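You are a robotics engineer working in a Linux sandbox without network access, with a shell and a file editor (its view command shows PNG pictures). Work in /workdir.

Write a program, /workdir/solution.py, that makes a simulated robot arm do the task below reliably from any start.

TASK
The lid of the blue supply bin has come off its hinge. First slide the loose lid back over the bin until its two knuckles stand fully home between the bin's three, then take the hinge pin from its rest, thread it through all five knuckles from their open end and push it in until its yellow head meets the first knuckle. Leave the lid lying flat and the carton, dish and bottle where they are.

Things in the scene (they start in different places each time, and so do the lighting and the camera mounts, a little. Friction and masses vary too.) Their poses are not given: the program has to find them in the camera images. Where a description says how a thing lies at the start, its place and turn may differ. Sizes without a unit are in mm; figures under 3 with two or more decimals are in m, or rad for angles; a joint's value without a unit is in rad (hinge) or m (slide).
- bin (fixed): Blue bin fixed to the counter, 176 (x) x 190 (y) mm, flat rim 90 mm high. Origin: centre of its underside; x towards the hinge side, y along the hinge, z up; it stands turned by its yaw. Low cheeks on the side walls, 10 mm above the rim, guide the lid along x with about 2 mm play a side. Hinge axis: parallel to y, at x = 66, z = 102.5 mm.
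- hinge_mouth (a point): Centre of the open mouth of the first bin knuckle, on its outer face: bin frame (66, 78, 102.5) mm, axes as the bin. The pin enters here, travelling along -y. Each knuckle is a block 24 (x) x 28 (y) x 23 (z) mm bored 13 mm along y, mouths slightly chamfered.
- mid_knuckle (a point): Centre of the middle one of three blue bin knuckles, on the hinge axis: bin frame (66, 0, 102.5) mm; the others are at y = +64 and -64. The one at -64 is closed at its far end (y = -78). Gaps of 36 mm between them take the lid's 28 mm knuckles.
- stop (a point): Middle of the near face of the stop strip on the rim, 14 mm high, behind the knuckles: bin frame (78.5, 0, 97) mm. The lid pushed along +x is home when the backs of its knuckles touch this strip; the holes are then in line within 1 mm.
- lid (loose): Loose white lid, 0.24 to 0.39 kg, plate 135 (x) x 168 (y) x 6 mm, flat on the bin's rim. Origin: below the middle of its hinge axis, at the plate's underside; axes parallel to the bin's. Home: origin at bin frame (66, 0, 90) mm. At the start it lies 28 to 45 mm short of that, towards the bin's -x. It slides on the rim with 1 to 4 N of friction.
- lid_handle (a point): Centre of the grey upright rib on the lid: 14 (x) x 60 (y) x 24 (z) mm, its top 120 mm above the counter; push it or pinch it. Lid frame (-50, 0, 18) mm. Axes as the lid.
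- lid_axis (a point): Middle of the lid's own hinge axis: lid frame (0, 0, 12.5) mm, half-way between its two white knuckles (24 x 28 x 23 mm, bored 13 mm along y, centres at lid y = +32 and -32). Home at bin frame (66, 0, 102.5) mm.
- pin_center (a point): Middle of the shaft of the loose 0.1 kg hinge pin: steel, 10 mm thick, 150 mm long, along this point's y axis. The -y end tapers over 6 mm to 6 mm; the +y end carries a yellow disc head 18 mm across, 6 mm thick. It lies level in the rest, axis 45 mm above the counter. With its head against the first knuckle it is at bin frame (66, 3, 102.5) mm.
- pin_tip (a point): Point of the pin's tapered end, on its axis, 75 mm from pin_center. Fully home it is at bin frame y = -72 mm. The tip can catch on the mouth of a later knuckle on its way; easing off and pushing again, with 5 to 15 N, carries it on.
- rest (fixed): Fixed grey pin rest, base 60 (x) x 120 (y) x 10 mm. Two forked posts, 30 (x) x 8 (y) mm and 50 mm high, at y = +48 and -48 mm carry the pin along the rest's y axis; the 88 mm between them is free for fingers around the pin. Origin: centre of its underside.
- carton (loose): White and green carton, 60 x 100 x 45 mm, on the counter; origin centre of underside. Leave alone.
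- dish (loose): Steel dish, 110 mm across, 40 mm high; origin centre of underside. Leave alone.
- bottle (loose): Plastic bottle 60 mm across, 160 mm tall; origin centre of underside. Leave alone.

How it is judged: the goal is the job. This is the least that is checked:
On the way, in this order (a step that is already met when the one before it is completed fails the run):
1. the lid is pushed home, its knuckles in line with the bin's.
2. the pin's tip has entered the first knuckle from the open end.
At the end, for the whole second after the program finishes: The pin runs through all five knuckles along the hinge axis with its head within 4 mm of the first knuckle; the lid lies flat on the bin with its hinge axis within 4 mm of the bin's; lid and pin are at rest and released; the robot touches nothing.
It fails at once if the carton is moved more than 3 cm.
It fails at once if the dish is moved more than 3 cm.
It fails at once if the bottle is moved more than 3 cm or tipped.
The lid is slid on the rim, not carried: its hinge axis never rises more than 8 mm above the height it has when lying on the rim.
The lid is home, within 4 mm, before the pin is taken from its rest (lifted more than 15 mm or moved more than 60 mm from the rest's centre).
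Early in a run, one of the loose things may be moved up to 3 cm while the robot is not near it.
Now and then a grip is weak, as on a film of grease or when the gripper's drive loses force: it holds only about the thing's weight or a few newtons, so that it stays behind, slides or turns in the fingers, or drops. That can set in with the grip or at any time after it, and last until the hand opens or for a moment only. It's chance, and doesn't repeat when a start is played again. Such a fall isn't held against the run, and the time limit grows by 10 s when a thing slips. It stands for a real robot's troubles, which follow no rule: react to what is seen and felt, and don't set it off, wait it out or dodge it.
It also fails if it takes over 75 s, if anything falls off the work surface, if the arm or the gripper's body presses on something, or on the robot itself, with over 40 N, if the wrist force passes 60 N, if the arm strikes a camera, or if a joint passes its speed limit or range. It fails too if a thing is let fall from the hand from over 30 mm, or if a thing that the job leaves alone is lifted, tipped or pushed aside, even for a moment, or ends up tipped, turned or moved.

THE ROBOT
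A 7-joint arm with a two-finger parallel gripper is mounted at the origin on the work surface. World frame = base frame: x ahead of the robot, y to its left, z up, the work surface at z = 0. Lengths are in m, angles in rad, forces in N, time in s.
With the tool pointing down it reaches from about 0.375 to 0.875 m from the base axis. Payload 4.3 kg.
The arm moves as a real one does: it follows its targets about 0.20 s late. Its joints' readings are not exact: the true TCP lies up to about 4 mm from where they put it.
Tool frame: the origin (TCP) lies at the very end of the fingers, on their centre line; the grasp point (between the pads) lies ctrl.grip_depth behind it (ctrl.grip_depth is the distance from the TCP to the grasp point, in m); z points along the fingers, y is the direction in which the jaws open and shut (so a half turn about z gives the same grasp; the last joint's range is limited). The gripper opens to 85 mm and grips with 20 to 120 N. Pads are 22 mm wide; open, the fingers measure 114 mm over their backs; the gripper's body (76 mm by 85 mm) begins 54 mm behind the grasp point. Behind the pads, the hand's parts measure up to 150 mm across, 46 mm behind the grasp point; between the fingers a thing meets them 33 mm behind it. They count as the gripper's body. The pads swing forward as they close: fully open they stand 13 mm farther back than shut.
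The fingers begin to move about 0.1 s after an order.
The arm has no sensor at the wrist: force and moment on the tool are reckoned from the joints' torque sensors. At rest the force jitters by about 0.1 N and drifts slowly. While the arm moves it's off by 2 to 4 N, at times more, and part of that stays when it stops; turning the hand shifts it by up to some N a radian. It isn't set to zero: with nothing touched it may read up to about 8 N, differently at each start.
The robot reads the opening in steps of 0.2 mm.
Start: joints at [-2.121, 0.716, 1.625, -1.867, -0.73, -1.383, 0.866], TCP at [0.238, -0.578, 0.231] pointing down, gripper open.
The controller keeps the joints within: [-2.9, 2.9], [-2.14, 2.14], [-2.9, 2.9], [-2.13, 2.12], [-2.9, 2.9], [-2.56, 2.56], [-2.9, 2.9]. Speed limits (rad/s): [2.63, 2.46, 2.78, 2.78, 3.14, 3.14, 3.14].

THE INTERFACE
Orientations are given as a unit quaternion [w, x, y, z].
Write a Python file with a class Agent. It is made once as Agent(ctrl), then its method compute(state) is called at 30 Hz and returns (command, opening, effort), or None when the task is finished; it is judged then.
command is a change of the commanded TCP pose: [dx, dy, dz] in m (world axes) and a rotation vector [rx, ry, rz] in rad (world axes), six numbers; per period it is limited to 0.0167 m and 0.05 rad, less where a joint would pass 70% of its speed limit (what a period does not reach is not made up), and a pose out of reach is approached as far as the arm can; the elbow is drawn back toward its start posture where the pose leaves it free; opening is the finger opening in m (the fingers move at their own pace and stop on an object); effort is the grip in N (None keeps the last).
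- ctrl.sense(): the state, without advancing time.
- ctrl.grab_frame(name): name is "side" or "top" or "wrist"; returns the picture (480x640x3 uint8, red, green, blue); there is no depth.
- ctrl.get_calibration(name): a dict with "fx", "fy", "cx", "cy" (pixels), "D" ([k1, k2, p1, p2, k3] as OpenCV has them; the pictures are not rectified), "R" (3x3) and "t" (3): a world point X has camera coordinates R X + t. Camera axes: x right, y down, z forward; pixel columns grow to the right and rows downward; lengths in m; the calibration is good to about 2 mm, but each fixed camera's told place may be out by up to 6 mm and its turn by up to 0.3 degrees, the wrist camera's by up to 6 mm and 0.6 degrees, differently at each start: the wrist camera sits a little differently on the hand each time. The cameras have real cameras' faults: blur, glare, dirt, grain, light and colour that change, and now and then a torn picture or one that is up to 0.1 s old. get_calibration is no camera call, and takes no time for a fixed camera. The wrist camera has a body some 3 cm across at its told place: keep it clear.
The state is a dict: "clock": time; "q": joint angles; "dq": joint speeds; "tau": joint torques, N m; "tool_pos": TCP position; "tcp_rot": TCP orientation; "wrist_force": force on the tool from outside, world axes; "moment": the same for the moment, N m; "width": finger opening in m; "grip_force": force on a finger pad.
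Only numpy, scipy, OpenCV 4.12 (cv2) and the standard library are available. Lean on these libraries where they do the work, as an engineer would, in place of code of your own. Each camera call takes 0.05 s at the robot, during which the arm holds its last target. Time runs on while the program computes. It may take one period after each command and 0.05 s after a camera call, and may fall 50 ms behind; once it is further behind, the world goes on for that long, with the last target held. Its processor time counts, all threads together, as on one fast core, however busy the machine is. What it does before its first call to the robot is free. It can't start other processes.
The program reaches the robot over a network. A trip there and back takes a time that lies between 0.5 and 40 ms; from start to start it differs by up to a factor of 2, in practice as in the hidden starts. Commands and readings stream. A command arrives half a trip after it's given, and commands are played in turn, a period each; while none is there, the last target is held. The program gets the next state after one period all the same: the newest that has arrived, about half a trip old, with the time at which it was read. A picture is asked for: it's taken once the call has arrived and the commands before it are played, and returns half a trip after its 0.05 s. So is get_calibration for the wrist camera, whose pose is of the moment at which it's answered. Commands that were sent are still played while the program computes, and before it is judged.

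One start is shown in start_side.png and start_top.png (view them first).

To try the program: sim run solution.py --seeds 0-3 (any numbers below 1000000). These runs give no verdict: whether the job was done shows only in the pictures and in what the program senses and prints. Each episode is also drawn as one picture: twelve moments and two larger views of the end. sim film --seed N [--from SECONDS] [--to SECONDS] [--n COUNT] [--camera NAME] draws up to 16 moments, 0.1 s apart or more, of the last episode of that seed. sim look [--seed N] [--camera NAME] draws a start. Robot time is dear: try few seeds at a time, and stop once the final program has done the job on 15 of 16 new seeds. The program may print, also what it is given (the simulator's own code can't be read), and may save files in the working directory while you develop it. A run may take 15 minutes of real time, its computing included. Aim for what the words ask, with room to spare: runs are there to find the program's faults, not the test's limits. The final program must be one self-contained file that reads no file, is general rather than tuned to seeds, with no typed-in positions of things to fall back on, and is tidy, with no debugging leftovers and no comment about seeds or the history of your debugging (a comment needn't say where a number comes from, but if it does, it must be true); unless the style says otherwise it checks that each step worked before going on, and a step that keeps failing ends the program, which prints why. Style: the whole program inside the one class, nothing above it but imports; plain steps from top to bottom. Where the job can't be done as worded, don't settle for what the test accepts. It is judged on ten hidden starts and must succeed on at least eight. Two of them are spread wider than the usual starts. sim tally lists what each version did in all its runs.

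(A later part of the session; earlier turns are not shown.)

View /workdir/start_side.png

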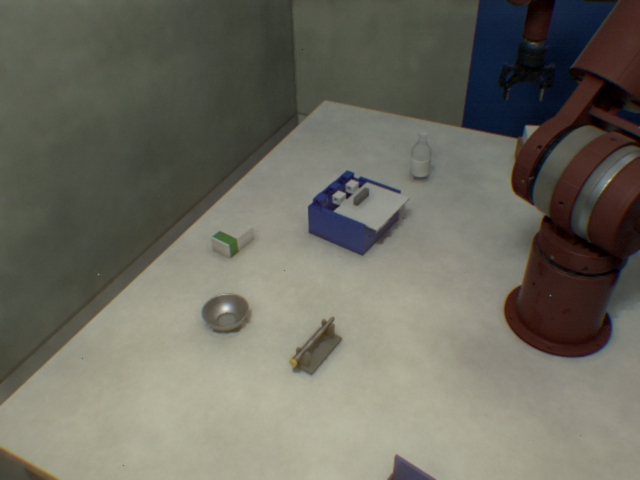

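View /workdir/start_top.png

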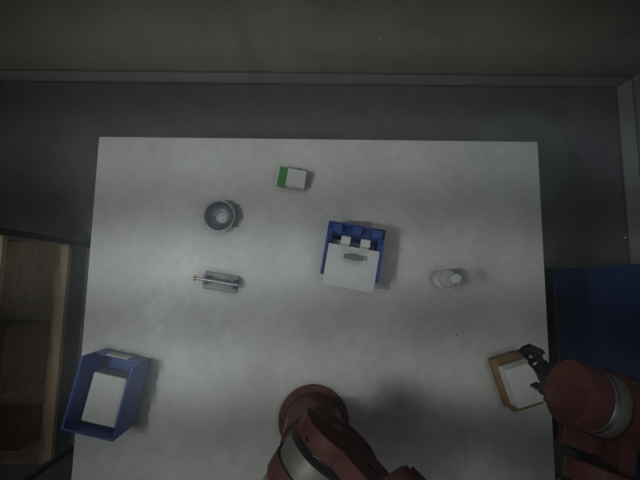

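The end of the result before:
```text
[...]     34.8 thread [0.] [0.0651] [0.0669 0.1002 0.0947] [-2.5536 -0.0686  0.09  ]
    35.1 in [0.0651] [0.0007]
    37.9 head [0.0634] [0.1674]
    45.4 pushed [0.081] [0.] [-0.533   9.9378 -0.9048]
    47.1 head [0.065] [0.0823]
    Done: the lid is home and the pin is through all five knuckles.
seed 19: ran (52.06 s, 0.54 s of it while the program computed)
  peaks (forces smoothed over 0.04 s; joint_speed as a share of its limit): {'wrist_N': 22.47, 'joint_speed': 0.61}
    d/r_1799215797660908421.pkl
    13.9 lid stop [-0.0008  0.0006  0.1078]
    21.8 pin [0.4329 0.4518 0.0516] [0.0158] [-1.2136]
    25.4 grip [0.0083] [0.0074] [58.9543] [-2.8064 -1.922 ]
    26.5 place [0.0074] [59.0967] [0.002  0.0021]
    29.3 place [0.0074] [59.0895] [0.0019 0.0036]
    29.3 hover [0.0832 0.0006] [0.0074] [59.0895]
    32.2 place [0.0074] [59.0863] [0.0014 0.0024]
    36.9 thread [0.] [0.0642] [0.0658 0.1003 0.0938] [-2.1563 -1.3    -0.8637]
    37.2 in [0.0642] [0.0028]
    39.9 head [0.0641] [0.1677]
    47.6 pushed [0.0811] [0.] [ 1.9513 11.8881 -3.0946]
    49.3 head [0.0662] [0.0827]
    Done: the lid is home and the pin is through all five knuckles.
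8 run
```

```bash
cd /workdir; cat > off3.py <<'E'
import glob,cv2,numpy as np,sys
from solution import Agent
from ld import load
np.set_printoptions(precision=4,suppress=True,linewidth=170)
for f in sorted(glob.glob('d/r_*'))[-18:]:
    fr,log=load(f);sv=[x for x in fr if x[0]=='survey_bin']
    if len(sv)<3: continue
    a=Agent(None);a.state={'clock':0};it=iter(sv);a.look=lambda n:(lambda x:dict({k:v for k,v in x[3].items()},image=x[2].astype('f4')))(next(it))
    sh=[];a.note=lambda *x:sh.append(round(x[1],2));a.bin=sv[0][6]
    def run(g):
        try:
            while 1: next(g)
        except StopIteration as e: return e.value
    v1=run(a.survey_bin(True));l1=v1['lid'].copy();v2=run(a.survey_bin(True,[v1]));v3=run(a.survey_bin(False))
    print(f[-8:-4],len(sv),sh,l1,v1['lid'],v2['lid'],v3['lid'],a.mount)
    if '3339' in f: cv2.imwrite('m.png',np.hstack([v['image'][...,::-1] for v in (v1,v2,v3)]))
E
python3 off3.py
```

View /workdir/m.png

```text
2810 3 [np.float64(0.85), np.float64(0.94), np.float64(0.97)] [-0.0347  0.0008 -0.001 ] [-0.035   0.0011 -0.0008] [-0.0349  0.0007  0.0016] [ 0.0002 -0.0004 -0.0011] [-0.0003  0.0074  0.0015 -0.0006  0.0036  0.0034]
9295 3 [np.float64(0.95), np.float64(0.97), np.float64(0.9)] [-0.035  -0.      0.0011] [-0.0352 -0.     -0.0007] [-0.0348 -0.0002  0.0021] [-0.0002  0.0008  0.0058] [-0.0005  0.0041  0.0011 -0.0024 -0.0024  0.0062]
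4877 3 [np.float64(0.96), np.float64(0.95), np.float64(0.99)] [-0.0285  0.0006  0.0017] [-0.0282  0.0006  0.0012] [-0.0284  0.0003 -0.0001] [-0.      0.0025  0.0017] [-0.0005 -0.0023 -0.0004  0.0029  0.0013 -0.0039]
5572 3 [np.float64(0.87), np.float64(0.89), np.float64(0.99)] [-0.0397 -0.0003 -0.0055] [-0.0393 -0.0005 -0.0066] [-0.0389  0.     -0.0032] [ 0.0001  0.0001 -0.0022] [ 0.0051 -0.0068 -0.0008  0.0056 -0.0029  0.0013]
7435 3 [np.float64(0.89), np.float64(0.9), np.float64(0.94)] [-0.0394  0.0012 -0.0002] [-0.0395  0.0012 -0.0004] [-0.0375  0.0015  0.0143] [0.0001 0.0006 0.0045] [-0.0057  0.003   0.0009 -0.0028 -0.0007  0.0002]
8696 3 [np.float64(0.89), np.float64(0.94), np.float64(1.0)] [-0.0302 -0.0001  0.0005] [-0.0303 -0.0002 -0.0002] [-0.0309 -0.0002  0.0003] [-0.     -0.0007 -0.0032] [-0.0011  0.0034  0.0009 -0.0005  0.0019 -0.001 ]
2481 3 [np.float64(0.86), np.float64(0.94), np.float64(0.89)] [-0.0332  0.0012 -0.0002] [-0.0332  0.0013 -0.0002] [-0.0333  0.001  -0.0005] [-0.0001  0.0003 -0.0014] [ 0.0053  0.0026  0.0005  0.0037  0.0016 -0.0023]
0308 3 [np.float64(0.94), np.float64(0.96), np.float64(1.0)] [-0.0367  0.     -0.001 ] [-0.0366 -0.0001 -0.0016] [-0.0369 -0.0005 -0.0008] [-0.0001  0.0011  0.0007] [-0.0026 -0.0039 -0.0008 -0.0031  0.0015  0.0038]
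5936 3 [np.float64(0.91), np.float64(0.96), np.float64(1.0)] [-0.0428  0.0009 -0.001 ] [-0.0429  0.001  -0.0007] [-0.0431  0.0007 -0.0013] [-0.      0.0013 -0.0028] [0.0005 0.0036 0.001  0.0033 0.0042 0.0029]
0754 3 [np.float64(0.92), np.float64(0.93), np.float64(0.92)] [-0.0442  0.0013  0.0006] [-0.0442  0.0013 -0.0002] [-0.0376  0.0009 -0.0015] [0.0002 0.0004 0.    ] [ 0.0094  0.0082  0.001   0.0007  0.0019 -0.0012]
3339 3 [np.float64(0.89), np.float64(0.83), np.float64(1.0)] [-0.0353 -0.0004  0.0024] [-0.0348 -0.0005  0.0012] [-0.0289 -0.0046 -0.0824] [ 0.0001 -0.0007  0.0006] [-0.0069 -0.0066 -0.0007 -0.0025 -0.0003 -0.004 ]
0034 3 [np.float64(0.96), np.float64(0.94), np.float64(1.0)] [-0.0336  0.0002  0.0017] [-0.0333  0.0001  0.0004] [-0.0329 -0.0004 -0.012 ] [0.0001 0.0013 0.0006] [ 0.0017 -0.0086 -0.0009  0.0051  0.0036 -0.0007]
5436 3 [np.float64(0.81), np.float64(0.92), np.float64(1.0)] [-0.0386 -0.0004 -0.0006] [-0.0387 -0.0005  0.0004] [-0.0364 -0.0021 -0.0332] [ 0.0002 -0.0006 -0.0007] [ 0.0012 -0.0118 -0.0009  0.0042  0.0003 -0.0043]
9095 3 [np.float64(0.92), np.float64(0.92), np.float64(0.95)] [-0.0417  0.0002  0.0003] [-0.0414  0.0001 -0.0002] [-0.0379  0.     -0.0039] [ 0.0001 -0.0003 -0.0013] [ 0.0031 -0.0013 -0.      0.0021 -0.0012 -0.0048]
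9075 3 [np.float64(0.96), np.float64(0.95), np.float64(0.99)] [-0.0345 -0.0009 -0.0014] [-0.0345 -0.0009 -0.0015] [-0.0346 -0.0011  0.0005] [ 0.0001 -0.0009 -0.0008] [-0.0022  0.0043  0.0008  0.0001  0.0043 -0.0026]
1564 3 [np.float64(0.87), np.float64(0.95), np.float64(0.98)] [-0.0285  0.0005  0.0024] [-0.0286  0.0006  0.0004] [-0.0291  0.0001  0.0012] [ 0.     -0.0007 -0.0008] [ 0.0005  0.004   0.0011 -0.0001  0.0042 -0.0015]
8421 3 [np.float64(0.91), np.float64(0.93), np.float64(0.99)] [-0.04    0.0003  0.0001] [-0.0399  0.0004  0.0008] [-0.0357  0.0004  0.0002] [ 0.0004 -0.0003  0.0016] [ 0.0086 -0.0011 -0.0001 -0.0024  0.0027  0.0018]
[ WARN:0@4.586] global loadsave.cpp:1063 imwrite_ Unsupported depth image for selected encoder is fallbacked to CV_8U.
```

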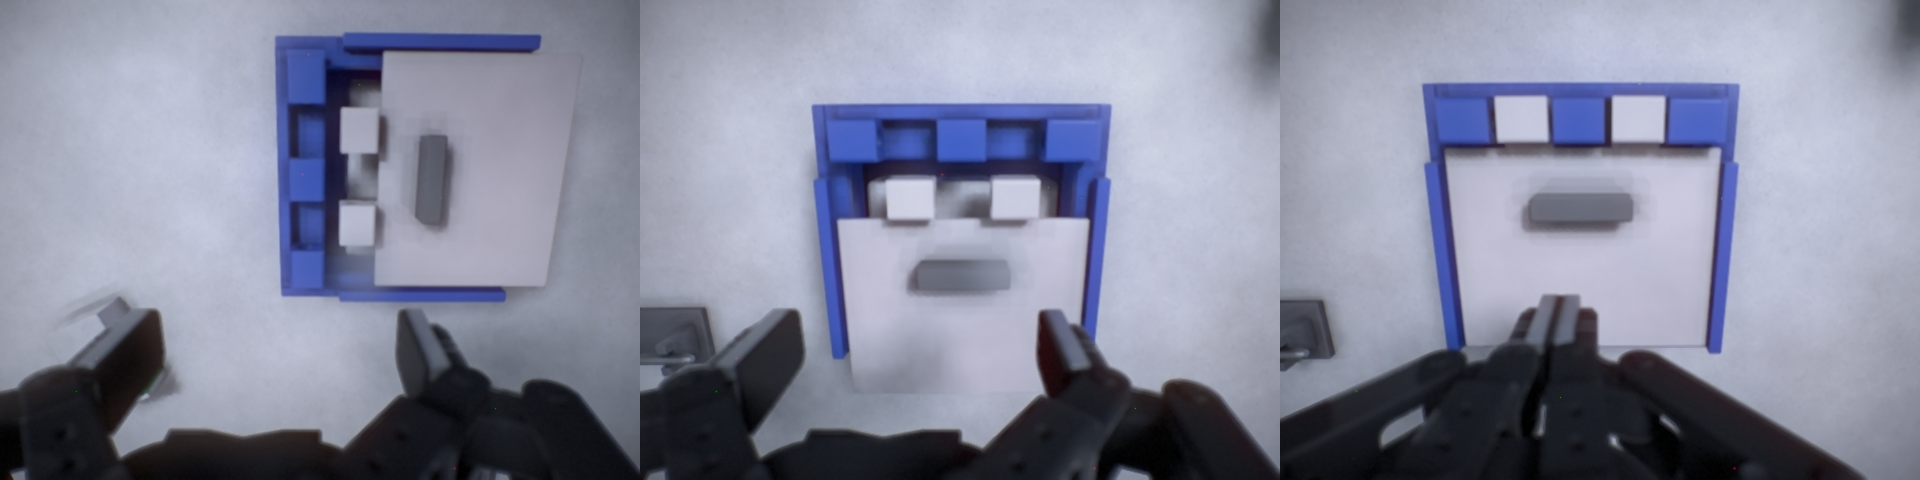

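```bash
cd /workdir; python3 - <<'E'
s=open('solution.py').read()
def rep(a,b):
    global s
    assert a in s,a
    s=s.replace(a,b)
rep('''            view["lid"] = np.array([self.find_lid(view), 0, 0])
            reaches = (24, 14, 7, 3, 2.5) if earlier else (10, 5, 2.5)
            if self.fit_bin([*earlier, view], spread, reaches):
                return view
''','''            view["lid"] = np.zeros(3)
            if self.fit_bin([*earlier, view], spread, (24, 14, 7)):
                view["lid"] = np.array([self.find_lid(view), 0, 0])
                if self.fit_bin([*earlier, view], spread, (5, 2.5)):
                    return view
''')
rep('''axis=1)
        good = visible''','''axis=1)
        if reach > 6:       # a wide search would take the bin's white contents for the lid
            visible &= ~on_lid
        good = visible''')
rep("start = home + lid[0] - 0.011","start = home + lid[0] - 0.013")
rep("if head_y < home + 0.0025:","if head_y < home + 0.003:")
open('solution.py','w').write(s)
E
sed -i 's/round(x\[1\],2)/float(round(x[1],2))/; s/l1,v1/v1/' off3.py; python3 off3.py 2>&1 | grep -v WARN; cp solution.py with_notes.py; cat solution.py
```

```text
2810 3 [1.0, 0.85, 1.0, 0.86, 1.0, 0.96] [-0.035   0.0009  0.0001] [-0.0349  0.0008  0.0024] [ 0.0002 -0.0003  0.0003] [-0.0013  0.0076  0.0018 -0.0007  0.0034  0.0033]
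9295 3 [1.0, 0.94, 1.0, 0.92, 0.99, 0.91] [-0.0352 -0.0001 -0.0005] [-0.0347 -0.0003  0.0017] [-0.0003  0.0007  0.0051] [-0.0031  0.0056 -0.     -0.0029 -0.0032  0.006 ]
4877 3 [1.0, 0.96, 1.0, 0.95, 1.0, 1.0] [-0.0282  0.0006  0.0008] [-0.0284  0.0003 -0.0006] [-0.0001  0.0025  0.0015] [-0.0017 -0.0053 -0.0004  0.0038  0.001  -0.0039]
5572 3 [1.0, 0.91, 1.0, 0.89, 1.0, 1.0] [-0.0444 -0.0002 -0.0016] [-0.0446  0.0001 -0.0009] [-0.0001  0.0001 -0.0023] [-0.0042 -0.0036 -0.0022  0.0046 -0.0056  0.0009]
7435 3 [1.0, 0.89, 1.0, 0.88, 1.0, 0.92] [-0.0395  0.0012 -0.0005] [-0.0376  0.001   0.0044] [0.     0.0006 0.0048] [-0.0089  0.0036  0.001  -0.003  -0.0016  0.0002]
8696 3 [1.0, 0.88, 1.0, 0.85, 1.0, 1.0] [-0.0302 -0.      0.0017] [-0.0347 -0.0003 -0.0016] [-0.0002 -0.0007 -0.0033] [-0.0088  0.0045  0.0011 -0.001  -0.0004 -0.0012]
2481 3 [1.0, 0.86, 1.0, 0.91, 1.0, 0.89] [-0.0331  0.0012 -0.0001] [-0.0333  0.001  -0.0015] [-0.0001  0.0003 -0.0016] [ 0.0059 -0.0011  0.      0.0048  0.0017 -0.0023]
0308 3 [1.0, 0.95, 1.0, 0.91, 1.0, 1.0] [-0.0366  0.     -0.0005] [-0.0369 -0.0005 -0.0014] [-0.0001  0.0011  0.0006] [-0.0028 -0.0059 -0.0006 -0.0026  0.0014  0.0038]
5936 3 [1.0, 0.9, 1.0, 0.94, 1.0, 1.0] [-0.043   0.0009 -0.0004] [-0.0432  0.0007 -0.0013] [-0.0001  0.0013 -0.0025] [-0.0008  0.0044  0.0011  0.0031  0.0038  0.0029]
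0754 3 [1.0, 0.92, 1.0, 0.97, 1.0, 0.92] [-0.0442  0.0013 -0.0007] [-0.044   0.0011  0.0017] [0.     0.0004 0.0002] [ 0.0048  0.008   0.0016  0.0006  0.0006 -0.0014]
3339 3 [1.0, 0.88, 1.0, 0.88, 1.0, 1.0] [-0.0346 -0.0007 -0.0005] [-0.0349 -0.0007 -0.0012] [ 0.0001 -0.0007  0.0003] [-0.0054 -0.0129 -0.0013 -0.0007 -0.     -0.0036]
0034 3 [1.0, 0.96, 1.0, 0.94, 1.0, 1.0] [-0.0333  0.0001  0.0004] [-0.0329  0.     -0.0005] [0.     0.0013 0.0008] [ 0.0005 -0.0084 -0.0017  0.0051  0.0032 -0.0007]
5436 3 [1.0, 0.87, 1.0, 0.89, 1.0, 1.0] [-0.0387 -0.0005  0.0009] [-0.0388 -0.0007 -0.0008] [ 0.0001 -0.0006 -0.0008] [-0.0009 -0.011  -0.0019  0.004  -0.0003 -0.0043]
9095 3 [1.0, 0.92, 1.0, 0.94, 1.0, 0.97] [-0.0414  0.     -0.0005] [-0.0418  0.0001 -0.0009] [ 0.0001 -0.0003 -0.0007] [ 0.0007 -0.0022 -0.0003  0.0023 -0.0019 -0.005 ]
9075 3 [0.99, 0.96, 1.0, 0.96, 1.0, 0.99] [-0.0345 -0.0009 -0.0017] [-0.0346 -0.001   0.0002] [ 0.0001 -0.0009 -0.0007] [-0.0041  0.0048  0.0011 -0.0002  0.0037 -0.0026]
1564 3 [1.0, 0.91, 1.0, 0.92, 1.0, 0.98] [-0.0286  0.0006  0.0022] [-0.0291  0.0002  0.0018] [ 0.     -0.0007 -0.0008] [ 0.0006  0.004   0.0011 -0.0001  0.0042 -0.0015]
8421 3 [1.0, 0.92, 1.0, 0.94, 1.0, 0.99] [-0.0399  0.0003  0.0001] [-0.04    0.0003 -0.0005] [ 0.0004 -0.0003  0.0018] [ 0.0072 -0.0001 -0.     -0.0028  0.0023  0.0017]
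from collections import deque

import cv2
import numpy as np
from scipy.ndimage import map_coordinates
from scipy.optimize import least_squares
from scipy.spatial.transform import Rotation


class Agent:
    """Slides the lid home, then threads the hinge pin through the knuckles.

    Lengths are in m unless marked. A hand pose is (x, y, z, heading, pitch): the heading is the
    direction of the tool's x axis, the side that carries the wrist camera. The pin is held with
    its tip on that side. Steps are generators that yield one command per period.
    """

    DT = 1 / 30
    UP = np.array([0.0, 0.0, 1.0])

    # Bin frame.
    HINGE_X, HINGE_Z, MOUTH_Y = 0.066, 0.1025, 0.078
    RIM_Z, LID_TOP_Z = 0.090, 0.096
    HANDLE_BACK = -0.057        # lid frame: the face of the rib that is pushed

    # Pin and hand.
    HEAD_RADIUS, HEAD_THICKNESS, REST_Z = 0.009, 0.006, 0.045
    HEAD_TO_TIP = 0.155         # from where the cameras see the middle of the head
    HOLD_FROM_TIP = 0.083       # the pin's balance point, where it is gripped
    HOLD_DEPTH = 0.0075         # how far the fingertips reach below the pin's axis
    PAD_HALF_WIDTH = 0.011
    CAMERA_AHEAD = 0.071        # of the TCP, for choosing viewpoints
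    FINGER_ROW = 285            # the fingers fill the wrist picture below this row

    # Edges with blue on one side, in mm: on the lid?, one end, other end, direction away from blue.
    EDGES = (
        (0, (-82, 95, 100), (35, 95, 100), (0, 1, 0)),          # cheeks
        (0, (-82, -95, 100), (35, -95, 100), (0, -1, 0)),
        (0, (-88, 88, 100), (-88, 93, 100), (-1, 0, 0)),
        (0, (-88, -88, 100), (-88, -93, 100), (-1, 0, 0)),
        (0, (50, 95, 90), (84, 95, 90), (0, 1, 0)),             # rim
        (0, (50, -95, 90), (84, -95, 90), (0, -1, 0)),
        (0, (88, -91, 90), (88, 91, 90), (1, 0, 0)),
        (1, (-16, 54, 6), (-16, 80, 6), (-1, 0, 0)),            # lid plate
        (1, (-16, -54, 6), (-16, -80, 6), (-1, 0, 0)),
        (1, (-20, 84, 6), (-90, 84, 6), (0, -1, 0)),
        (1, (-20, -84, 6), (-90, -84, 6), (0, 1, 0)),
        (1, (12, 21, 24), (12, 43, 24), (-1, 0, 0)),            # lid knuckles
        (1, (12, -21, 24), (12, -43, 24), (-1, 0, 0)),
    )

    def __init__(self, ctrl):
        self.ctrl = ctrl
        self.state = None
        self.forces = deque(maxlen=9)
        self.pose = None                    # commanded hand pose
        self.opening, self.effort = 0.085, 80.0
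        self.mount = np.zeros(6)            # correction of the wrist camera's told pose
        self.bin = np.zeros(4)              # x, y, z, yaw, as the arm's readings have them
        self.zero = np.zeros(3)             # force reading with nothing touched
        self.depth = self.HOLD_DEPTH        # of the fingertips below the held pin's axis
        self.side_bias = None               # the side camera's error on the held pin, in pixels
        self.picked_at = None               # hand pose at which the pin was gripped
        self.view = None                    # the picture in which the pin's head was last sought
        self.steps = self.job()

    def compute(self, state):
        self.state = state
        self.forces.append(np.array(state["wrist_force"]))
        try:
            return next(self.steps), self.opening, self.effort
        except StopIteration:
            return None
        except RuntimeError as reason:
            print(f"Stopped: {reason}")
            return None

    # ------------------------------------------------------------------ the job

    def job(self):
        tool_x = self.measured_rotation().apply([1, 0, 0])
        self.pose = np.r_[self.state["tool_pos"], np.arctan2(tool_x[1], tool_x[0]), 0.0]
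        lid = yield from self.find_bin()
        yield from self.close_lid(lid)
        for _ in range(4):
            pin = yield from self.find_pin()
            yield from self.pick_pin(*pin)
            ahead = yield from self.carry_pin()
            head_y = None if ahead is None else (yield from self.thread_pin(ahead))
            if head_y is None:
                if self.holding():
                    yield from self.put_back()
            elif (yield from self.push_pin_home(head_y)):
                print("Done: the lid is home and the pin is through all five knuckles.")
                return
        raise RuntimeError("the pin could not be brought into the hinge in four tries")

    def find_bin(self):
        """Finds the bin from above, then in two wrist views a quarter turn apart, which also
        calibrate the wrist camera. Returns the lid's pose."""
        for _ in range(5):
            rough = self.blue_outline(self.look("top"), gap=3)
            if rough is not None:
                break
            yield from self.wait(0.2)
        else:
            raise RuntimeError("there is no bin in the top picture")
        self.bin = rough
        yield from self.move(self.over_bin(0.070, self.CAMERA_AHEAD - 0.035, 0.24))
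        first = yield from self.survey_bin(calibrate=True)
        yield from self.move(self.over_bin(0.065 - self.CAMERA_AHEAD, 0.013, 0.21, turn=0))
        second = yield from self.survey_bin(calibrate=True, earlier=[first])
        return second["lid"]

    def close_lid(self, lid):
        """Pushes the lid's rib with shut fingers until the lid meets the stop."""
        along = self.bin_axis(0)
        home = self.HINGE_X + self.HANDLE_BACK - self.PAD_HALF_WIDTH
        for _ in range(3):
            self.opening = 0.0
            start = home + lid[0] - 0.013
            yield from self.move(self.over_bin(start, lid[1], 0.135, turn=0), settle=False)
            yield from self.move(self.over_bin(start, lid[1], 0.107, turn=0))
            self.tare()
            if not (yield from self.push(along, home - start - 0.003, speed=0.03, limit=12)):
                yield from self.push(along, 0.012, speed=0.005, limit=9)
            self.note('lid stop', self.in_bin(self.state["tool_pos"]))
            yield from self.shift(-0.006 * along, duration=0.35)
            yield from self.move(self.over_bin(0.062 - self.CAMERA_AHEAD, 0, 0.20, turn=0))
            self.opening = 0.085
            lid = (yield from self.survey_bin(calibrate=False))["lid"]
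            if abs(lid[0]) + 0.032 * abs(lid[2]) < 0.0018:
                return
        raise RuntimeError("the lid does not go home")

    def find_pin(self):
        """Finds the pin, in its rest or wherever it fell, from two wrist views. Returns the
        centre of its head and the heading and pitch from there to its tip."""
        self.opening = 0.085
        for _ in range(4):
            head = yield from self.spot_head()
            yield from self.move(self.viewpoint(head, self.bin[3] - np.pi / 2, aside=0.03))
            first = self.sight_pin(head, within=0.15)
            if first is None:
                continue
            eye, head, heading = first
            aside = (eye - head) @ self.direction(heading + np.pi / 2, 0)
            yield from self.move(self.viewpoint(head, heading, aside - np.copysign(0.07, aside)))
            second = self.sight_pin(head, within=0.06)
            if second is None:
                continue

            # Each view puts the pin in a plane through the camera; the two planes cross in its axis.
            normals = [np.cross(h - e, self.direction(a, 0)) for e, h, a in (first, second)]
            eye, seen, heading = second
            head = eye + (seen - eye) * ((first[0] - eye) @ normals[0]) / ((seen - eye) @ normals[0])
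            axis = np.cross(*normals)
            axis *= np.sign(axis @ self.direction(heading, 0)) / np.linalg.norm(axis)
            pitch = np.arcsin(axis[2])
            self.note('pin', head, pitch, heading)
            if abs(pitch + 0.015) < 0.08:
                for height, slope in ((self.REST_Z, 0.0), (self.HEAD_RADIUS, -0.027)):
                    if abs(head[2] - height) < 0.013:
                        heads = [self.on_level(e, h, height) for e, h, _ in (first, second)]
                        return np.mean(heads, axis=0), heading, slope
            if abs(pitch) < 1.0 and 0 < head[2] < 0.14:
                # Better too low than too high: the fingers will feel their way down.
                return self.on_level(eye, seen, head[2] - 0.004), np.arctan2(axis[1], axis[0]), pitch
        raise RuntimeError("the pin cannot be made out in the wrist pictures")

    def spot_head(self):
        """Rough place of the pin's head, from whichever camera sees it."""
        yield from self.shift(max(0.0, 0.17 - self.pose[2]) * self.UP)
        for x, y in ((0.05, 0.20), (-0.10, 0.30), (0.10, 0.05), (0.0, 0.45)):
            for name in ("side", "side", "wrist", "top"):
                head = self.find_head(self.look(name), self.REST_Z)
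                if head is not None:
                    return head
            yield from self.move(self.over_bin(x, y, 0.30))
        raise RuntimeError("no camera sees the pin's head")

    def pick_pin(self, head, heading, pitch):
        """Grips the pin at its balance point and lifts it."""
        hold = head + (self.HEAD_TO_TIP - self.HOLD_FROM_TIP) * self.direction(heading, pitch)
        grip = self.hand(hold, heading, pitch)
        down = self.rotation(grip).apply([0, 0, 1])
        grip[:3] += self.HOLD_DEPTH * down
        if not self.clear_of_bin(grip):
            raise RuntimeError("the pin lies too close to the bin for the hand to reach it")
        self.opening, self.effort = 0.024, 20.0
        yield from self.move(grip - np.r_[0.04 * down, 0, 0], settle=False)
        in_rest = np.isclose(hold[2], self.REST_Z)
        if in_rest:
            yield from self.move(grip, fine=True, duration=1.1)
        else:   # the pin lies on something: feel for that, and stay just above it
            yield from self.move(grip - np.r_[0.011 * down, 0, 0], fine=True, duration=1.0)
            self.tare()
            yield from self.push(down, 0.011, speed=0.004, limit=4)
            yield from self.wait(0.3)
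        self.picked_at = self.pose.copy()
        for opening in np.linspace(0.017, 0.004, 15):
            self.opening = opening
            yield np.zeros(6)
        self.opening, self.effort = 0.0, 60.0
        yield from self.wait(0.35)
        self.depth = (self.state["tool_pos"] - hold) @ down
        if in_rest:
            self.side_bias = self.head_pixels()[0]
        self.note('grip', self.depth, self.state['width'], self.state['grip_force'], self.side_bias)
        yield from self.shift(max(0.125 - self.pose[2], 0.05) * self.UP)

    def carry_pin(self):
        """Brings the pin's tip in front of the hinge's mouth. Returns how far the tip is ahead
        of the TCP, or None if the pin has slipped."""
        level = self.HINGE_Z - self.depth
        if not self.pin_in_place():
            return None
        yield from self.move(self.over_bin(self.HINGE_X, 0.068 + self.HOLD_FROM_TIP, level + 0.04))
        if not self.pin_in_place():
            return None
        tip = yield from self.sight_tip_and_hinge()
        self.note('hover', tip, self.state['width'], self.state['grip_force'])
        if tip is None:
            return None
        ahead, aside = tip
        x, y = self.HINGE_X + aside, self.MOUTH_Y + ahead
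        yield from self.move(self.over_bin(x, y + 0.012, level + 0.028), settle=False)
        yield from self.move(self.over_bin(x, y + 0.008, level), fine=True, duration=0.9)
        return ahead if self.pin_in_place() else None

    def thread_pin(self, ahead):
        """Threads the held pin in as far as the fingers allow and lets go. Returns the y of its
        head in the bin's frame, or None if it would not go in."""
        inward = -self.bin_axis(1)
        standoff = self.pose.copy()
        other_aims = [(0, 0.004), (0, -0.004), (0, 0.008), (0.0035, 0), (-0.0035, 0)]
        self.tare()
        for _ in range(8):
            over_rim = self.pose[2] > self.RIM_Z + 0.002
            end = self.MOUTH_Y + self.PAD_HALF_WIDTH + (0.008 if over_rim else 0.020)
            left = self.in_bin(self.pose[:3])[1] - end
            caught = yield from self.push(inward, left, speed=0.016, limit=8, give=True)
< truncated lines 260-463 >
...p = step + sideways / size * min(size - 3, 6) * 0.0008 * self.DT
            yield self.step_to(self.pose + np.r_[step, 0, 0])
        return False

    # ------------------------------------------------------------------ cameras

    def look(self, name):
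        image = self.ctrl.grab_frame(name)
        told = self.ctrl.get_calibration(name)
        matrix = np.array([[told["fx"], 0, told["cx"]], [0, told["fy"], told["cy"]], [0, 0, 1]])
        return {"name": name, "image": cv2.medianBlur(image, 3).astype(np.float32), "K": matrix,
                "D": np.array(told["D"], float), "R": np.array(told["R"]), "t": np.array(told["t"])}

    def extrinsics(self, view, mount=None):
        if view["name"] != "wrist":
            return view["R"], view["t"]
        mount = self.mount if mount is None else mount
        turn = cv2.Rodrigues(mount[:3])[0]
        return turn @ view["R"], turn @ view["t"] + mount[3:]

    def eye(self, view):
        turn, offset = self.extrinsics(view)
        return -turn.T @ offset

    def project(self, view, points, mount=None):
        """Pixels of world points of any array shape (cv2.projectPoints is slow for big arrays)."""
        turn, offset = self.extrinsics(view, mount)
        x, y, z = np.moveaxis(points @ turn.T + offset, -1, 0)
        x, y = x / z, y / z
        k1, k2, p1, p2, k3 = view["D"]
        r2 = np.minimum(x * x + y * y, 1.5)
        radial = 1 + r2 * (k1 + r2 * (k2 + r2 * k3))
        bent = np.stack([x * radial + 2 * p1 * x * y + p2 * (r2 + 2 * x * x),
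                         y * radial + 2 * p2 * x * y + p1 * (r2 + 2 * y * y)], -1)
        return bent * np.diag(view["K"])[:2] + view["K"][:2, 2]

    def unproject(self, view, pixels, z):
        """World points at height z seen in the given pixels."""
        flat = cv2.undistortPoints(np.array(pixels, float).reshape(-1, 1, 2), view["K"], view["D"])
        rays = np.c_[flat[:, 0], np.ones(len(flat))] @ self.extrinsics(view)[0]
        return self.on_level(self.eye(view), self.eye(view) + rays, z)

    @staticmethod
    def on_level(eye, points, z):
        """Where the rays from the eye through the points are at height z."""
        rays = points - eye
        return eye + rays * (z - eye[2]) / rays[..., 2:]

    @staticmethod
    def sample(channel, pixels):
        return map_coordinates(channel, [pixels[..., 1], pixels[..., 0]], order=1, mode="nearest")

    # ------------------------------------------------------------------ seeing the bin

    @staticmethod
    def blueness(view):
        red, _, blue = cv2.split(cv2.GaussianBlur(view["image"], (0, 0), 0.8))
        return (blue - red) / (blue + red + 20)

    def blue_outline(self, view, gap):
        """Rough bin pose from the blue patch that has the bin's size, or None."""
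        blue = self.blueness(view)
        mask = (blue > np.median(blue) + 0.16).astype(np.uint8)
        count, labels, stats, _ = cv2.connectedComponentsWithStats(cv2.dilate(mask, np.ones((gap, gap))))
        best, best_misfit = None, 0.06
        for label in np.flatnonzero(stats[1:, cv2.CC_STAT_AREA] > 300) + 1:
            rows, columns = np.nonzero((labels == label) & (mask > 0))
            points = self.unproject(view, np.c_[columns, rows][::1 + len(rows) // 4000], 0.095)[:, :2]
            centre, size, degrees = cv2.minAreaRect(points.astype(np.float32))
            misfit = abs(min(size) - 0.176) + abs(max(size) - 0.190)
            if misfit < best_misfit and 0.3 < np.hypot(*centre) < 0.95:
                # The lid covers all but the hinge side, so most of the blue lies that way.
                yaws = np.radians(degrees) + np.pi / 2 * np.arange(-2, 2)
                yaw = yaws[np.argmax(self.direction(yaws, 0)[:, :2] @ (points.mean(0) - centre))]
                best, best_misfit = np.r_[centre, self.bin[2], yaw], misfit
        return best

    def edge_model(self):
        """Points along the edges: whether on the lid, place, direction away from the blue."""
        rows = [np.r_[on_lid, point / 1000, away] for on_lid, a, b, away in self.EDGES
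                for point in np.linspace(a, b, 3 + int(np.linalg.norm(np.subtract(a, b)) / 3))]
        rows = np.array(rows)
        return rows[:, 0] > 0, rows[:, 1:4], rows[:, 4:]

    def place_edges(self, points, on_lid, bin_pose, lid):
        """World places of edge points; `lid` is the lid's x, y and yaw relative to home."""
        seated = points @ cv2.Rodrigues(lid[2] * self.UP)[0].T + [self.HINGE_X + lid[0], lid[1], self.RIM_Z]
        points = np.where(on_lid[:, None], seated, points)
        return points @ cv2.Rodrigues(bin_pose[3] * self.UP)[0].T + bin_pose[:3]

    def match_edges(self, view, lid, reach):
        """Searches `reach` pixels to both sides of each modelled edge point for the real edge."""
        on_lid, points, away = self.edge_model()
        here, beside, ahead = (self.project(view, self.place_edges(points + 0.001 * d, on_lid, self.bin, lid))
                               for d in (0, away, np.cross(away, self.UP)))
        normal = (ahead - here)[:, ::-1] * [1, -1]
        normal *= (np.sign(np.sum(normal * (beside - here), 1)) / np.linalg.norm(normal, axis=1))[:, None]
        blue = self.blueness(view)
        light = cv2.GaussianBlur((view["image"][..., :2].mean(2) / 255) ** 1.5, (0, 0), 0.8)
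        offsets = np.arange(-reach, reach + 0.1, 0.25)
        line = here[:, None] + offsets[:, None] * normal[:, None]
        channel = -blue if reach > 4 else light
        rise = self.sample(channel, line + normal[:, None]) - self.sample(channel, line - normal[:, None])
        peak = rise.argmax(1)
        found = here + offsets[peak, None] * normal
        contrast = self.sample(blue, found - 2.5 * normal) - self.sample(blue, found + 2.5 * normal)
        visible = np.all((here > 6) & (here < [634, self.FINGER_ROW]), axis=1)
        if reach > 6:       # a wide search would take the bin's white contents for the lid
            visible &= ~on_lid
        good = visible & (contrast > 0.08) & (peak > 0) & (peak < len(offsets) - 1)
        return points[good], on_lid[good], found[good], normal[good], visible.sum()

    def fit_bin(self, views, spread, reaches):
        """Adjusts camera mount, bin pose and each view's lid pose to the edges in the views.
        `spread` says how far the mount and the bin may move. True if the edges fit."""
        spread = np.r_[spread, np.tile([0.02, 0.004, 0.02], len(views))]
        prior = np.concatenate([self.mount, self.bin] + [view["lid"] for view in views])
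        change = np.zeros(len(prior))

        def misfit(change):
            values = prior + change * spread
            errors = []
            for view, lid, (points, on_lid, found, normal, _) in zip(views, values[10:].reshape(-1, 3), matches):
                pixels = self.project(view, self.place_edges(points, on_lid, values[6:10], lid), values[:6])
                errors.append(np.sum((pixels - found) * normal, 1))
            return np.concatenate(errors + [change])

        for reach in reaches:
            matches = [self.match_edges(view, view["lid"], reach) for view in views]
            fit = least_squares(misfit, change, loss="soft_l1", f_scale=0.7, ftol=1e-4, max_nfev=15)
            change = fit.x
            values = prior + change * spread
            self.mount, self.bin = values[:6], values[6:10]
            for view, lid in zip(views, values[10:].reshape(-1, 3)):
                view["lid"] = lid
        share = np.sum(np.abs(fit.fun[:-len(prior)]) < 1.5) / max(1, sum(match[-1] for match in matches))
        self.note('fit', share, np.median(np.abs(fit.fun[:-len(prior)])), self.mount, self.bin, views[-1]['lid'])
        if share < 0.6:
            self.mount, self.bin = prior[:6], prior[6:10]
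        return share >= 0.6

    @staticmethod
    def turning_point(places, values):
        """The place at which the values step from low to high."""
        low, high = np.percentile(values, [5, 95])
        return places[np.argmin(np.cumsum(values - (low + high) / 2))]

    def find_lid(self, view):
        """Rough x of the lid relative to home: where its plate's edge meets the blue rim."""
        slides = np.arange(-0.08, 0.02, 0.001)
        points = np.array([[self.HINGE_X - 0.016 + slide, y, self.LID_TOP_Z]
                           for y in (-0.08, -0.077, 0.077, 0.08) for slide in slides])
        blue = self.sample(self.blueness(view), self.project(view, self.in_world(points)))
        return self.turning_point(slides, np.minimum(blue, 0.3).reshape(4, -1).mean(0))

    def survey_bin(self, calibrate, earlier=()):
        """Takes a wrist view of the whole bin and fits it together with the earlier ones."""
        spread = np.r_[np.repeat([0.005, 0.004], 3) * calibrate, 0.02, 0.02, 0, 0.05]
        for _ in range(4):
            view = self.look("wrist")
            rough = self.blue_outline(view, gap=15) if calibrate and not earlier else None
            self.bin = self.bin if rough is None else rough
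            view["lid"] = np.zeros(3)
            if self.fit_bin([*earlier, view], spread, (24, 14, 7)):
                view["lid"] = np.array([self.find_lid(view), 0, 0])
                if self.fit_bin([*earlier, view], spread, (5, 2.5)):
                    return view
            yield from self.wait(0.2)
        raise RuntimeError("the bin's edges cannot be made out in the wrist picture")

    def sight_tip_and_hinge(self):
        """With the pin's tip held over the blue first knuckle, measures the bin again in the
        posture that will insert the pin. Returns the tip's x and y in the tool's frame, or None."""
        for _ in range(3):
            view = self.look("wrist")
            view["lid"] = np.zeros(3)
            if self.fit_bin([view], [0] * 6 + [0.003, 0.003, 0, 0.001], (12, 6, 3)):
                break
            yield from self.wait(0.1)
        blue = self.blueness(view)

        def blue_at(x, y):
            points = np.stack(np.broadcast_arrays(x, y, -self.depth), -1)
            return self.sample(blue, self.project(view, self.in_hand(points)))

        xs = self.HOLD_FROM_TIP + np.arange(-0.025, 0.014, 0.0003)
        ahead = self.turning_point(xs, blue_at(xs, 0))
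        if np.diff(blue_at(ahead + np.array([-0.003, 0.003]), 0))[0] < 0.08:
            return None
        ys = np.arange(0, 0.01, 0.0002)
        left, right = (self.turning_point(ys, blue_at(ahead - 0.01, side * ys)) for side in (1, -1))
        return ahead, (left - right) / 2 if abs(left + right - 0.010) < 0.003 else 0.0

    # ------------------------------------------------------------------ seeing the pin

    def find_head(self, view, z, near=None, within=None):
        """The pin's yellow head, taken to lie at height z, or None."""
        image = cv2.GaussianBlur(view["image"], (0, 0), 0.8)
        coarse = image[::8, ::8].reshape(-1, 3)
        light = coarse.sum(1)
        red, green, blue = cv2.split(image / np.median(coarse[light >= np.percentile(light, 60)], axis=0))
        yellow = (np.minimum(red, green) - blue) / (green + 0.25)
        yellow[(green < 0.25) | (red > 1.4 * green) | (red < 0.85 * green)] = 0
        _, labels, stats, centres = cv2.connectedComponentsWithStats((yellow > 0.07).astype(np.uint8))
        best, best_score = None, 0.1
        for label in np.flatnonzero(stats[1:, cv2.CC_STAT_AREA] >= 6) + 1:
            place = self.unproject(view, centres[label], z)[0]
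            if near is None:
                if place[0] < 0.15 or not 0.3 < np.hypot(*place[:2]) < 0.9:
                    continue
            elif np.linalg.norm(place - near) > within:
                continue
            left, top, width, height = stats[label, :4]
            box = np.s_[top:top + height, left:left + width]
            values = np.where(labels[box] == label, yellow[box], 0)
            rows, columns = np.nonzero(values > 0.45 * values.max())
            pixel_size = np.linalg.norm(place - self.eye(view)) / view["K"][0, 0]
            score = np.median(values[rows, columns])
            if (score > best_score and len(rows) * pixel_size ** 2 > 15e-6
                    and max(np.ptp(rows), np.ptp(columns)) * pixel_size < 0.032):
                best_score = score
                best = self.unproject(view, [left + columns.mean(), top + rows.mean()], z)[0]
        return best

    def find_shaft(self, view, head):
        """The heading in which the shaft's edges and highlights run straight away from the head."""
        grey = np.log(cv2.GaussianBlur(view["image"].mean(2), (0, 0), 0.7) + 10)

        def best_of(headings, stride):
            along = np.arange(0.008, 0.146, stride)[:, None, None]
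            across = np.arange(-0.008, 0.0081, 0.0008)[:, None]
            turns = headings[:, None, None]
            points = head + along * self.direction(turns, 0) + across * self.direction(turns + np.pi / 2, 0)
            slopes = np.tanh(np.diff(self.sample(grey, self.project(view, points)), axis=2) / 0.06)
            return headings[np.argmax(np.sum(slopes.mean(1) ** 2, axis=1))]

        rough = best_of(np.arange(-np.pi, np.pi, 0.015), 0.006)
        return best_of(rough + np.arange(-0.04, 0.04, 0.001), 0.002)

    def seek_head(self, name, near, within):
        """Looks for the head near a place, in up to three pictures; the last is kept as `view`."""
        for _ in range(3):
            self.view = self.look(name)
            head = self.find_head(self.view, near[2], near, within)
            if head is not None:
                return head
        return None

    def sight_pin(self, near, within):
        """The wrist camera's place and, as if the pin lay level at the height of `near`, its head
        and heading; or None."""
        head = self.seek_head("wrist", near, within)
        return None if head is None else (self.eye(self.view), head, self.find_shaft(self.view, head))

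    def head_pixels(self):
        """How many pixels the side camera sees the held pin's head from where it should be (None
        if it sees no head), and the pixels per m of a shift towards the tip."""
        head = np.array([self.HOLD_FROM_TIP - self.HEAD_TO_TIP, 0, -self.depth])
        places = self.in_hand(head + [[0, 0, 0], [0.001, 0, 0]])
        seen = self.seek_head("side", places[0], within=0.2)
        pixels = self.project(self.view, places)
        error = None if seen is None else self.project(self.view, seen) - pixels[0]
        return error, (pixels[1] - pixels[0]) / 0.001

    def head_shift(self, unseen=0.0):
        """How far the pin's head has moved in the hand, read as a slide towards the tip, and in all."""
        error, per_metre = self.head_pixels()
        if error is None or self.side_bias is None:
            return 0.0, unseen
        error = error - self.side_bias
        return error @ per_metre / (per_metre @ per_metre), np.linalg.norm(error) / np.linalg.norm(per_metre)
```

```bash
cd /workdir; cat > off4.py <<'E'
import glob,cv2,numpy as np,sys
from solution import Agent
from ld import load
np.set_printoptions(precision=2,suppress=True,linewidth=250)
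T=[]
for f in ('5572','8696'):
    fr,log=load(f);sv=[x for x in fr if x[0]=='survey_bin']
    a=Agent(None);a.state={'clock':0};it=iter(sv);a.look=lambda n:(lambda x:dict({k:v for k,v in x[3].items()},image=x[2].astype('f4')))(next(it));a.bin=sv[0][6]
    def run(g):
        try:
            while 1: next(g)
        except StopIteration as e: return e.value
    v1=run(a.survey_bin(True));v2=run(a.survey_bin(True,[v1]));R=[]
    for v in (v1,v2):
        print(a.find_lid(v),v['lid']*1e3)
        sl=np.arange(-.06,-.02,.002)
        for y in (-.08,.08): print(a.sample(a.blueness(v),a.project(v,a.in_world(np.c_[.05+sl,0*sl+y,0*sl+.096]))))
        ol,p,_=a.edge_model();im=cv2.resize(v['image'][:320,130:580,::-1].astype('u1'),None,fx=2,fy=2)
        for u in a.project(v,a.place_edges(p,ol,a.bin,v['lid'])): cv2.circle(im,(int((u[0]-130)*2+1),int(u[1]*2+1)),1,(0,0,255),-1)
        R.append(im)
    T.append(np.hstack(R))
cv2.imwrite('m.png',np.vstack(T))
E
python3 off4.py
```

View /workdir/m.png

```text
-0.04399999999999997 [-44.38  -0.23  -1.61]
[-0.01 -0.02 -0.02 -0.01 -0.02 -0.01 -0.01  0.    0.11  0.34  0.36  0.36  0.36  0.37  0.36  0.36  0.36  0.36  0.36  0.37]
[-0.02 -0.02 -0.02 -0.02 -0.02 -0.02 -0.01 -0.    0.06  0.21  0.26  0.26  0.26  0.26  0.26  0.26  0.27  0.28  0.28  0.29]
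-0.04399999999999997 [-44.62   0.1   -0.94]
[-0.01 -0.01 -0.02 -0.02 -0.02 -0.02 -0.01 -0.01  0.12  0.31  0.31  0.32  0.32  0.32  0.32  0.32  0.33  0.32  0.32  0.32]
[-0.02 -0.02 -0.02 -0.02 -0.02 -0.02 -0.02 -0.02  0.03  0.23  0.28  0.27  0.27  0.28  0.27  0.29  0.28  0.28  0.29  0.29]
-0.029999999999999957 [-30.23  -0.03   1.69]
[-0.03 -0.02 -0.02 -0.02 -0.02 -0.03 -0.02 -0.02 -0.03 -0.02 -0.02 -0.02 -0.03 -0.02 -0.01  0.08  0.28  0.32  0.31  0.32]
[-0.03 -0.03 -0.03 -0.03 -0.03 -0.03 -0.03 -0.03 -0.03 -0.03 -0.03 -0.03 -0.03 -0.03 -0.01  0.08  0.31  0.35  0.36  0.37]
-0.029999999999999957 [-34.67  -0.35  -1.6 ]
[-0.02 -0.02 -0.02 -0.02 -0.02 -0.02 -0.02 -0.02 -0.02 -0.02 -0.02 -0.02 -0.02 -0.02 -0.02  0.04  0.25  0.3   0.3   0.3 ]
[-0.03 -0.03 -0.03 -0.03 -0.03 -0.03 -0.03 -0.03 -0.03 -0.03 -0.03 -0.03 -0.03 -0.03 -0.02  0.04  0.3   0.36  0.37  0.37]
```

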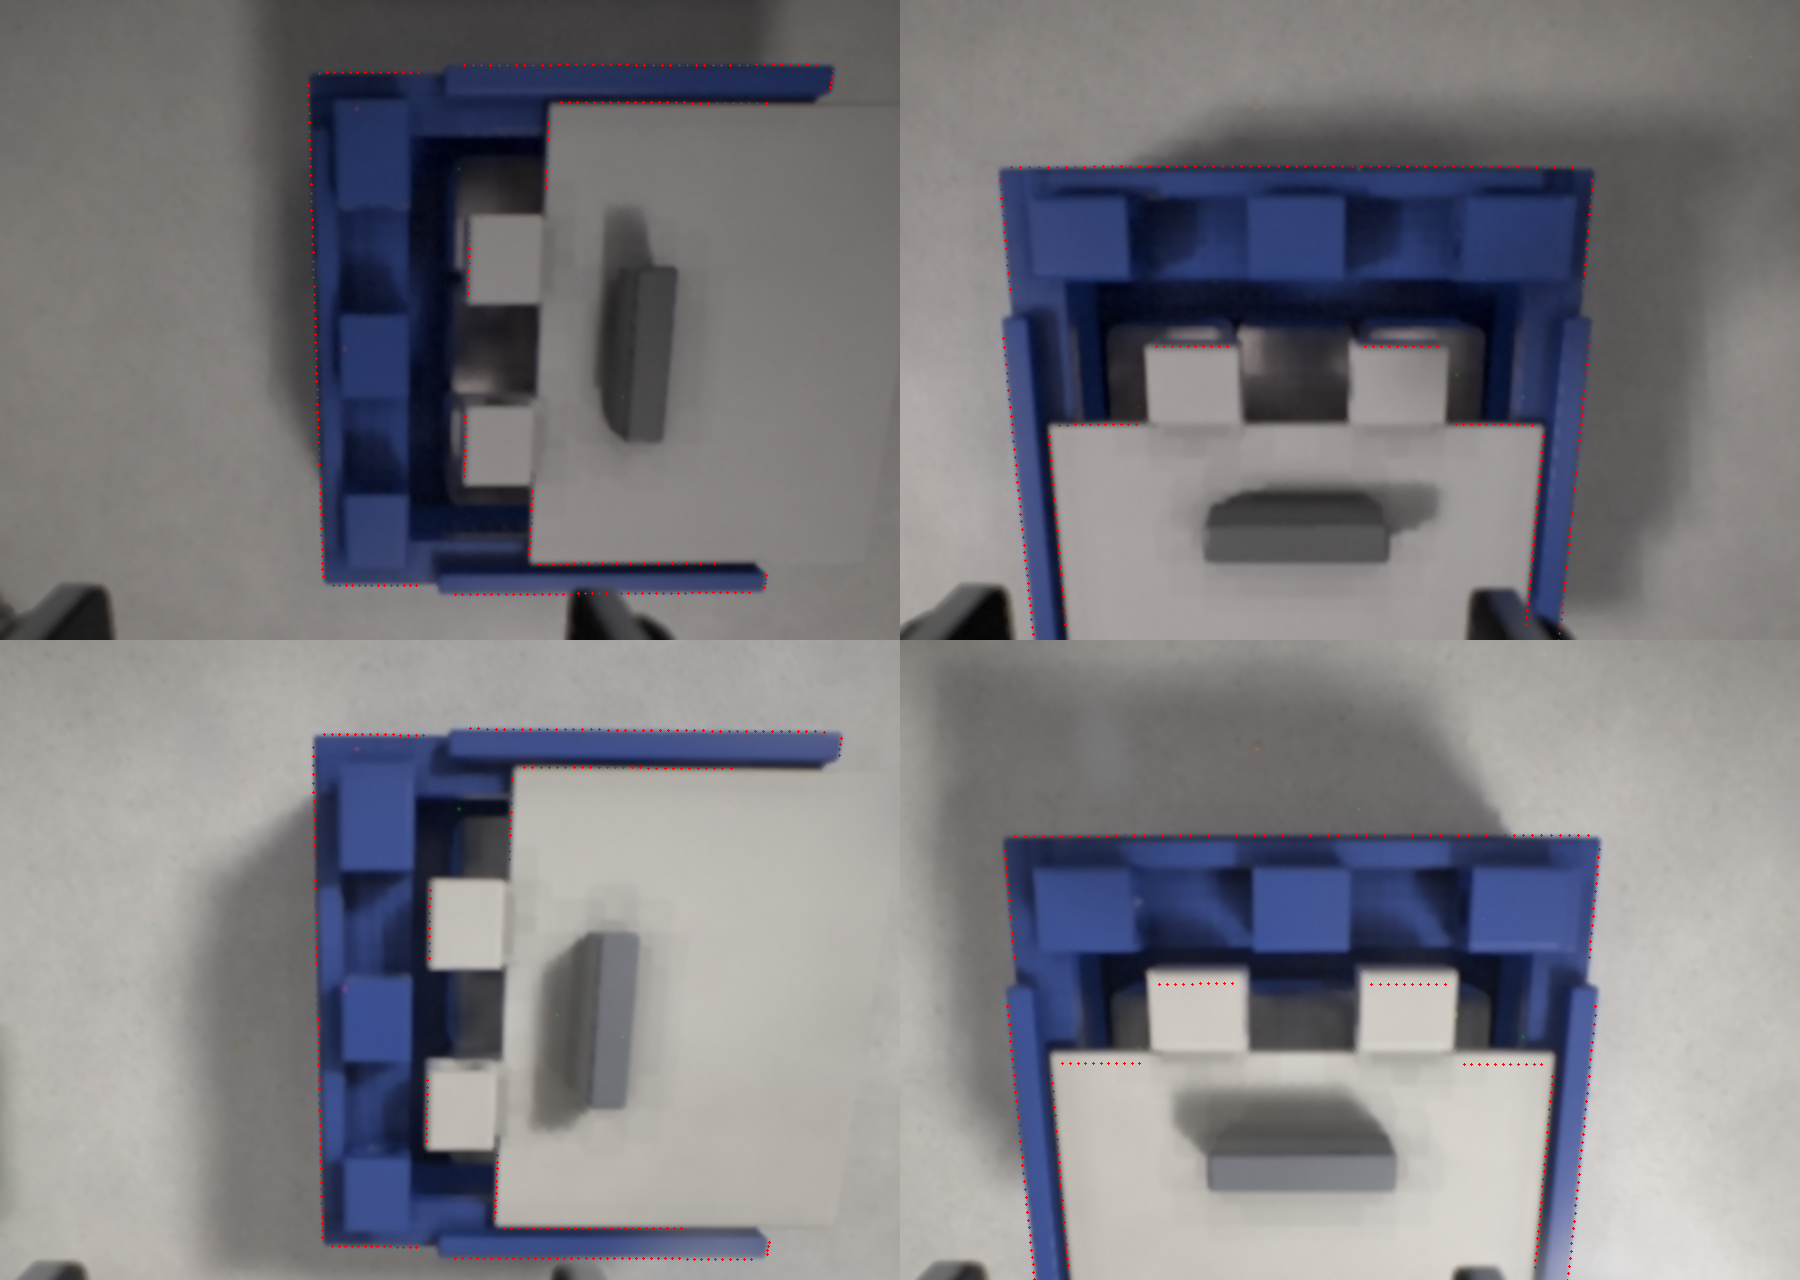

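```bash
cd /workdir; sed -e "s/('5572','8696')/('8696',)/" -e "s/a.bin=sv\[0\]\[6\]/a.bin=sv[0][6];a.note=lambda *x:print('  ',x[1],x[2],x[3]*1e3,x[4]*1e3,x[5]*1e3);fl=a.find_lid;a.find_lid=lambda v:(print('FL',fl(v)),fl(v))[1]/" off4.py > off5.py; python3 off5.py | head -8
```

```text
   1.0 0.2479405079051329 [-3.63  3.    0.63 -0.07 -0.18  0.37] [505.14   3.61   0.   124.92] [0. 0. 0.]
FL -0.029999999999999957
   0.8817204301075269 0.1341293973128801 [-5.21  4.37  1.01 -0.11  0.16 -1.06] [506.06   3.09   0.   124.93] [-30.23  -0.07   0.83]
   1.0 0.24956693794208726 [-8.01  2.83  0.61 -0.37 -0.3  -0.2 ] [504.88   2.63   0.   124.84] [0. 0. 0.]
FL -0.028999999999999956
   0.8480392156862745 0.19567333241322582 [-8.84  4.53  1.08 -1.03 -0.4  -1.25] [505.25   2.49   0.   124.15] [-34.67  -0.35  -1.6 ]
FL -0.029999999999999957
-0.029999999999999957 [-30.23  -0.03   1.69]
```

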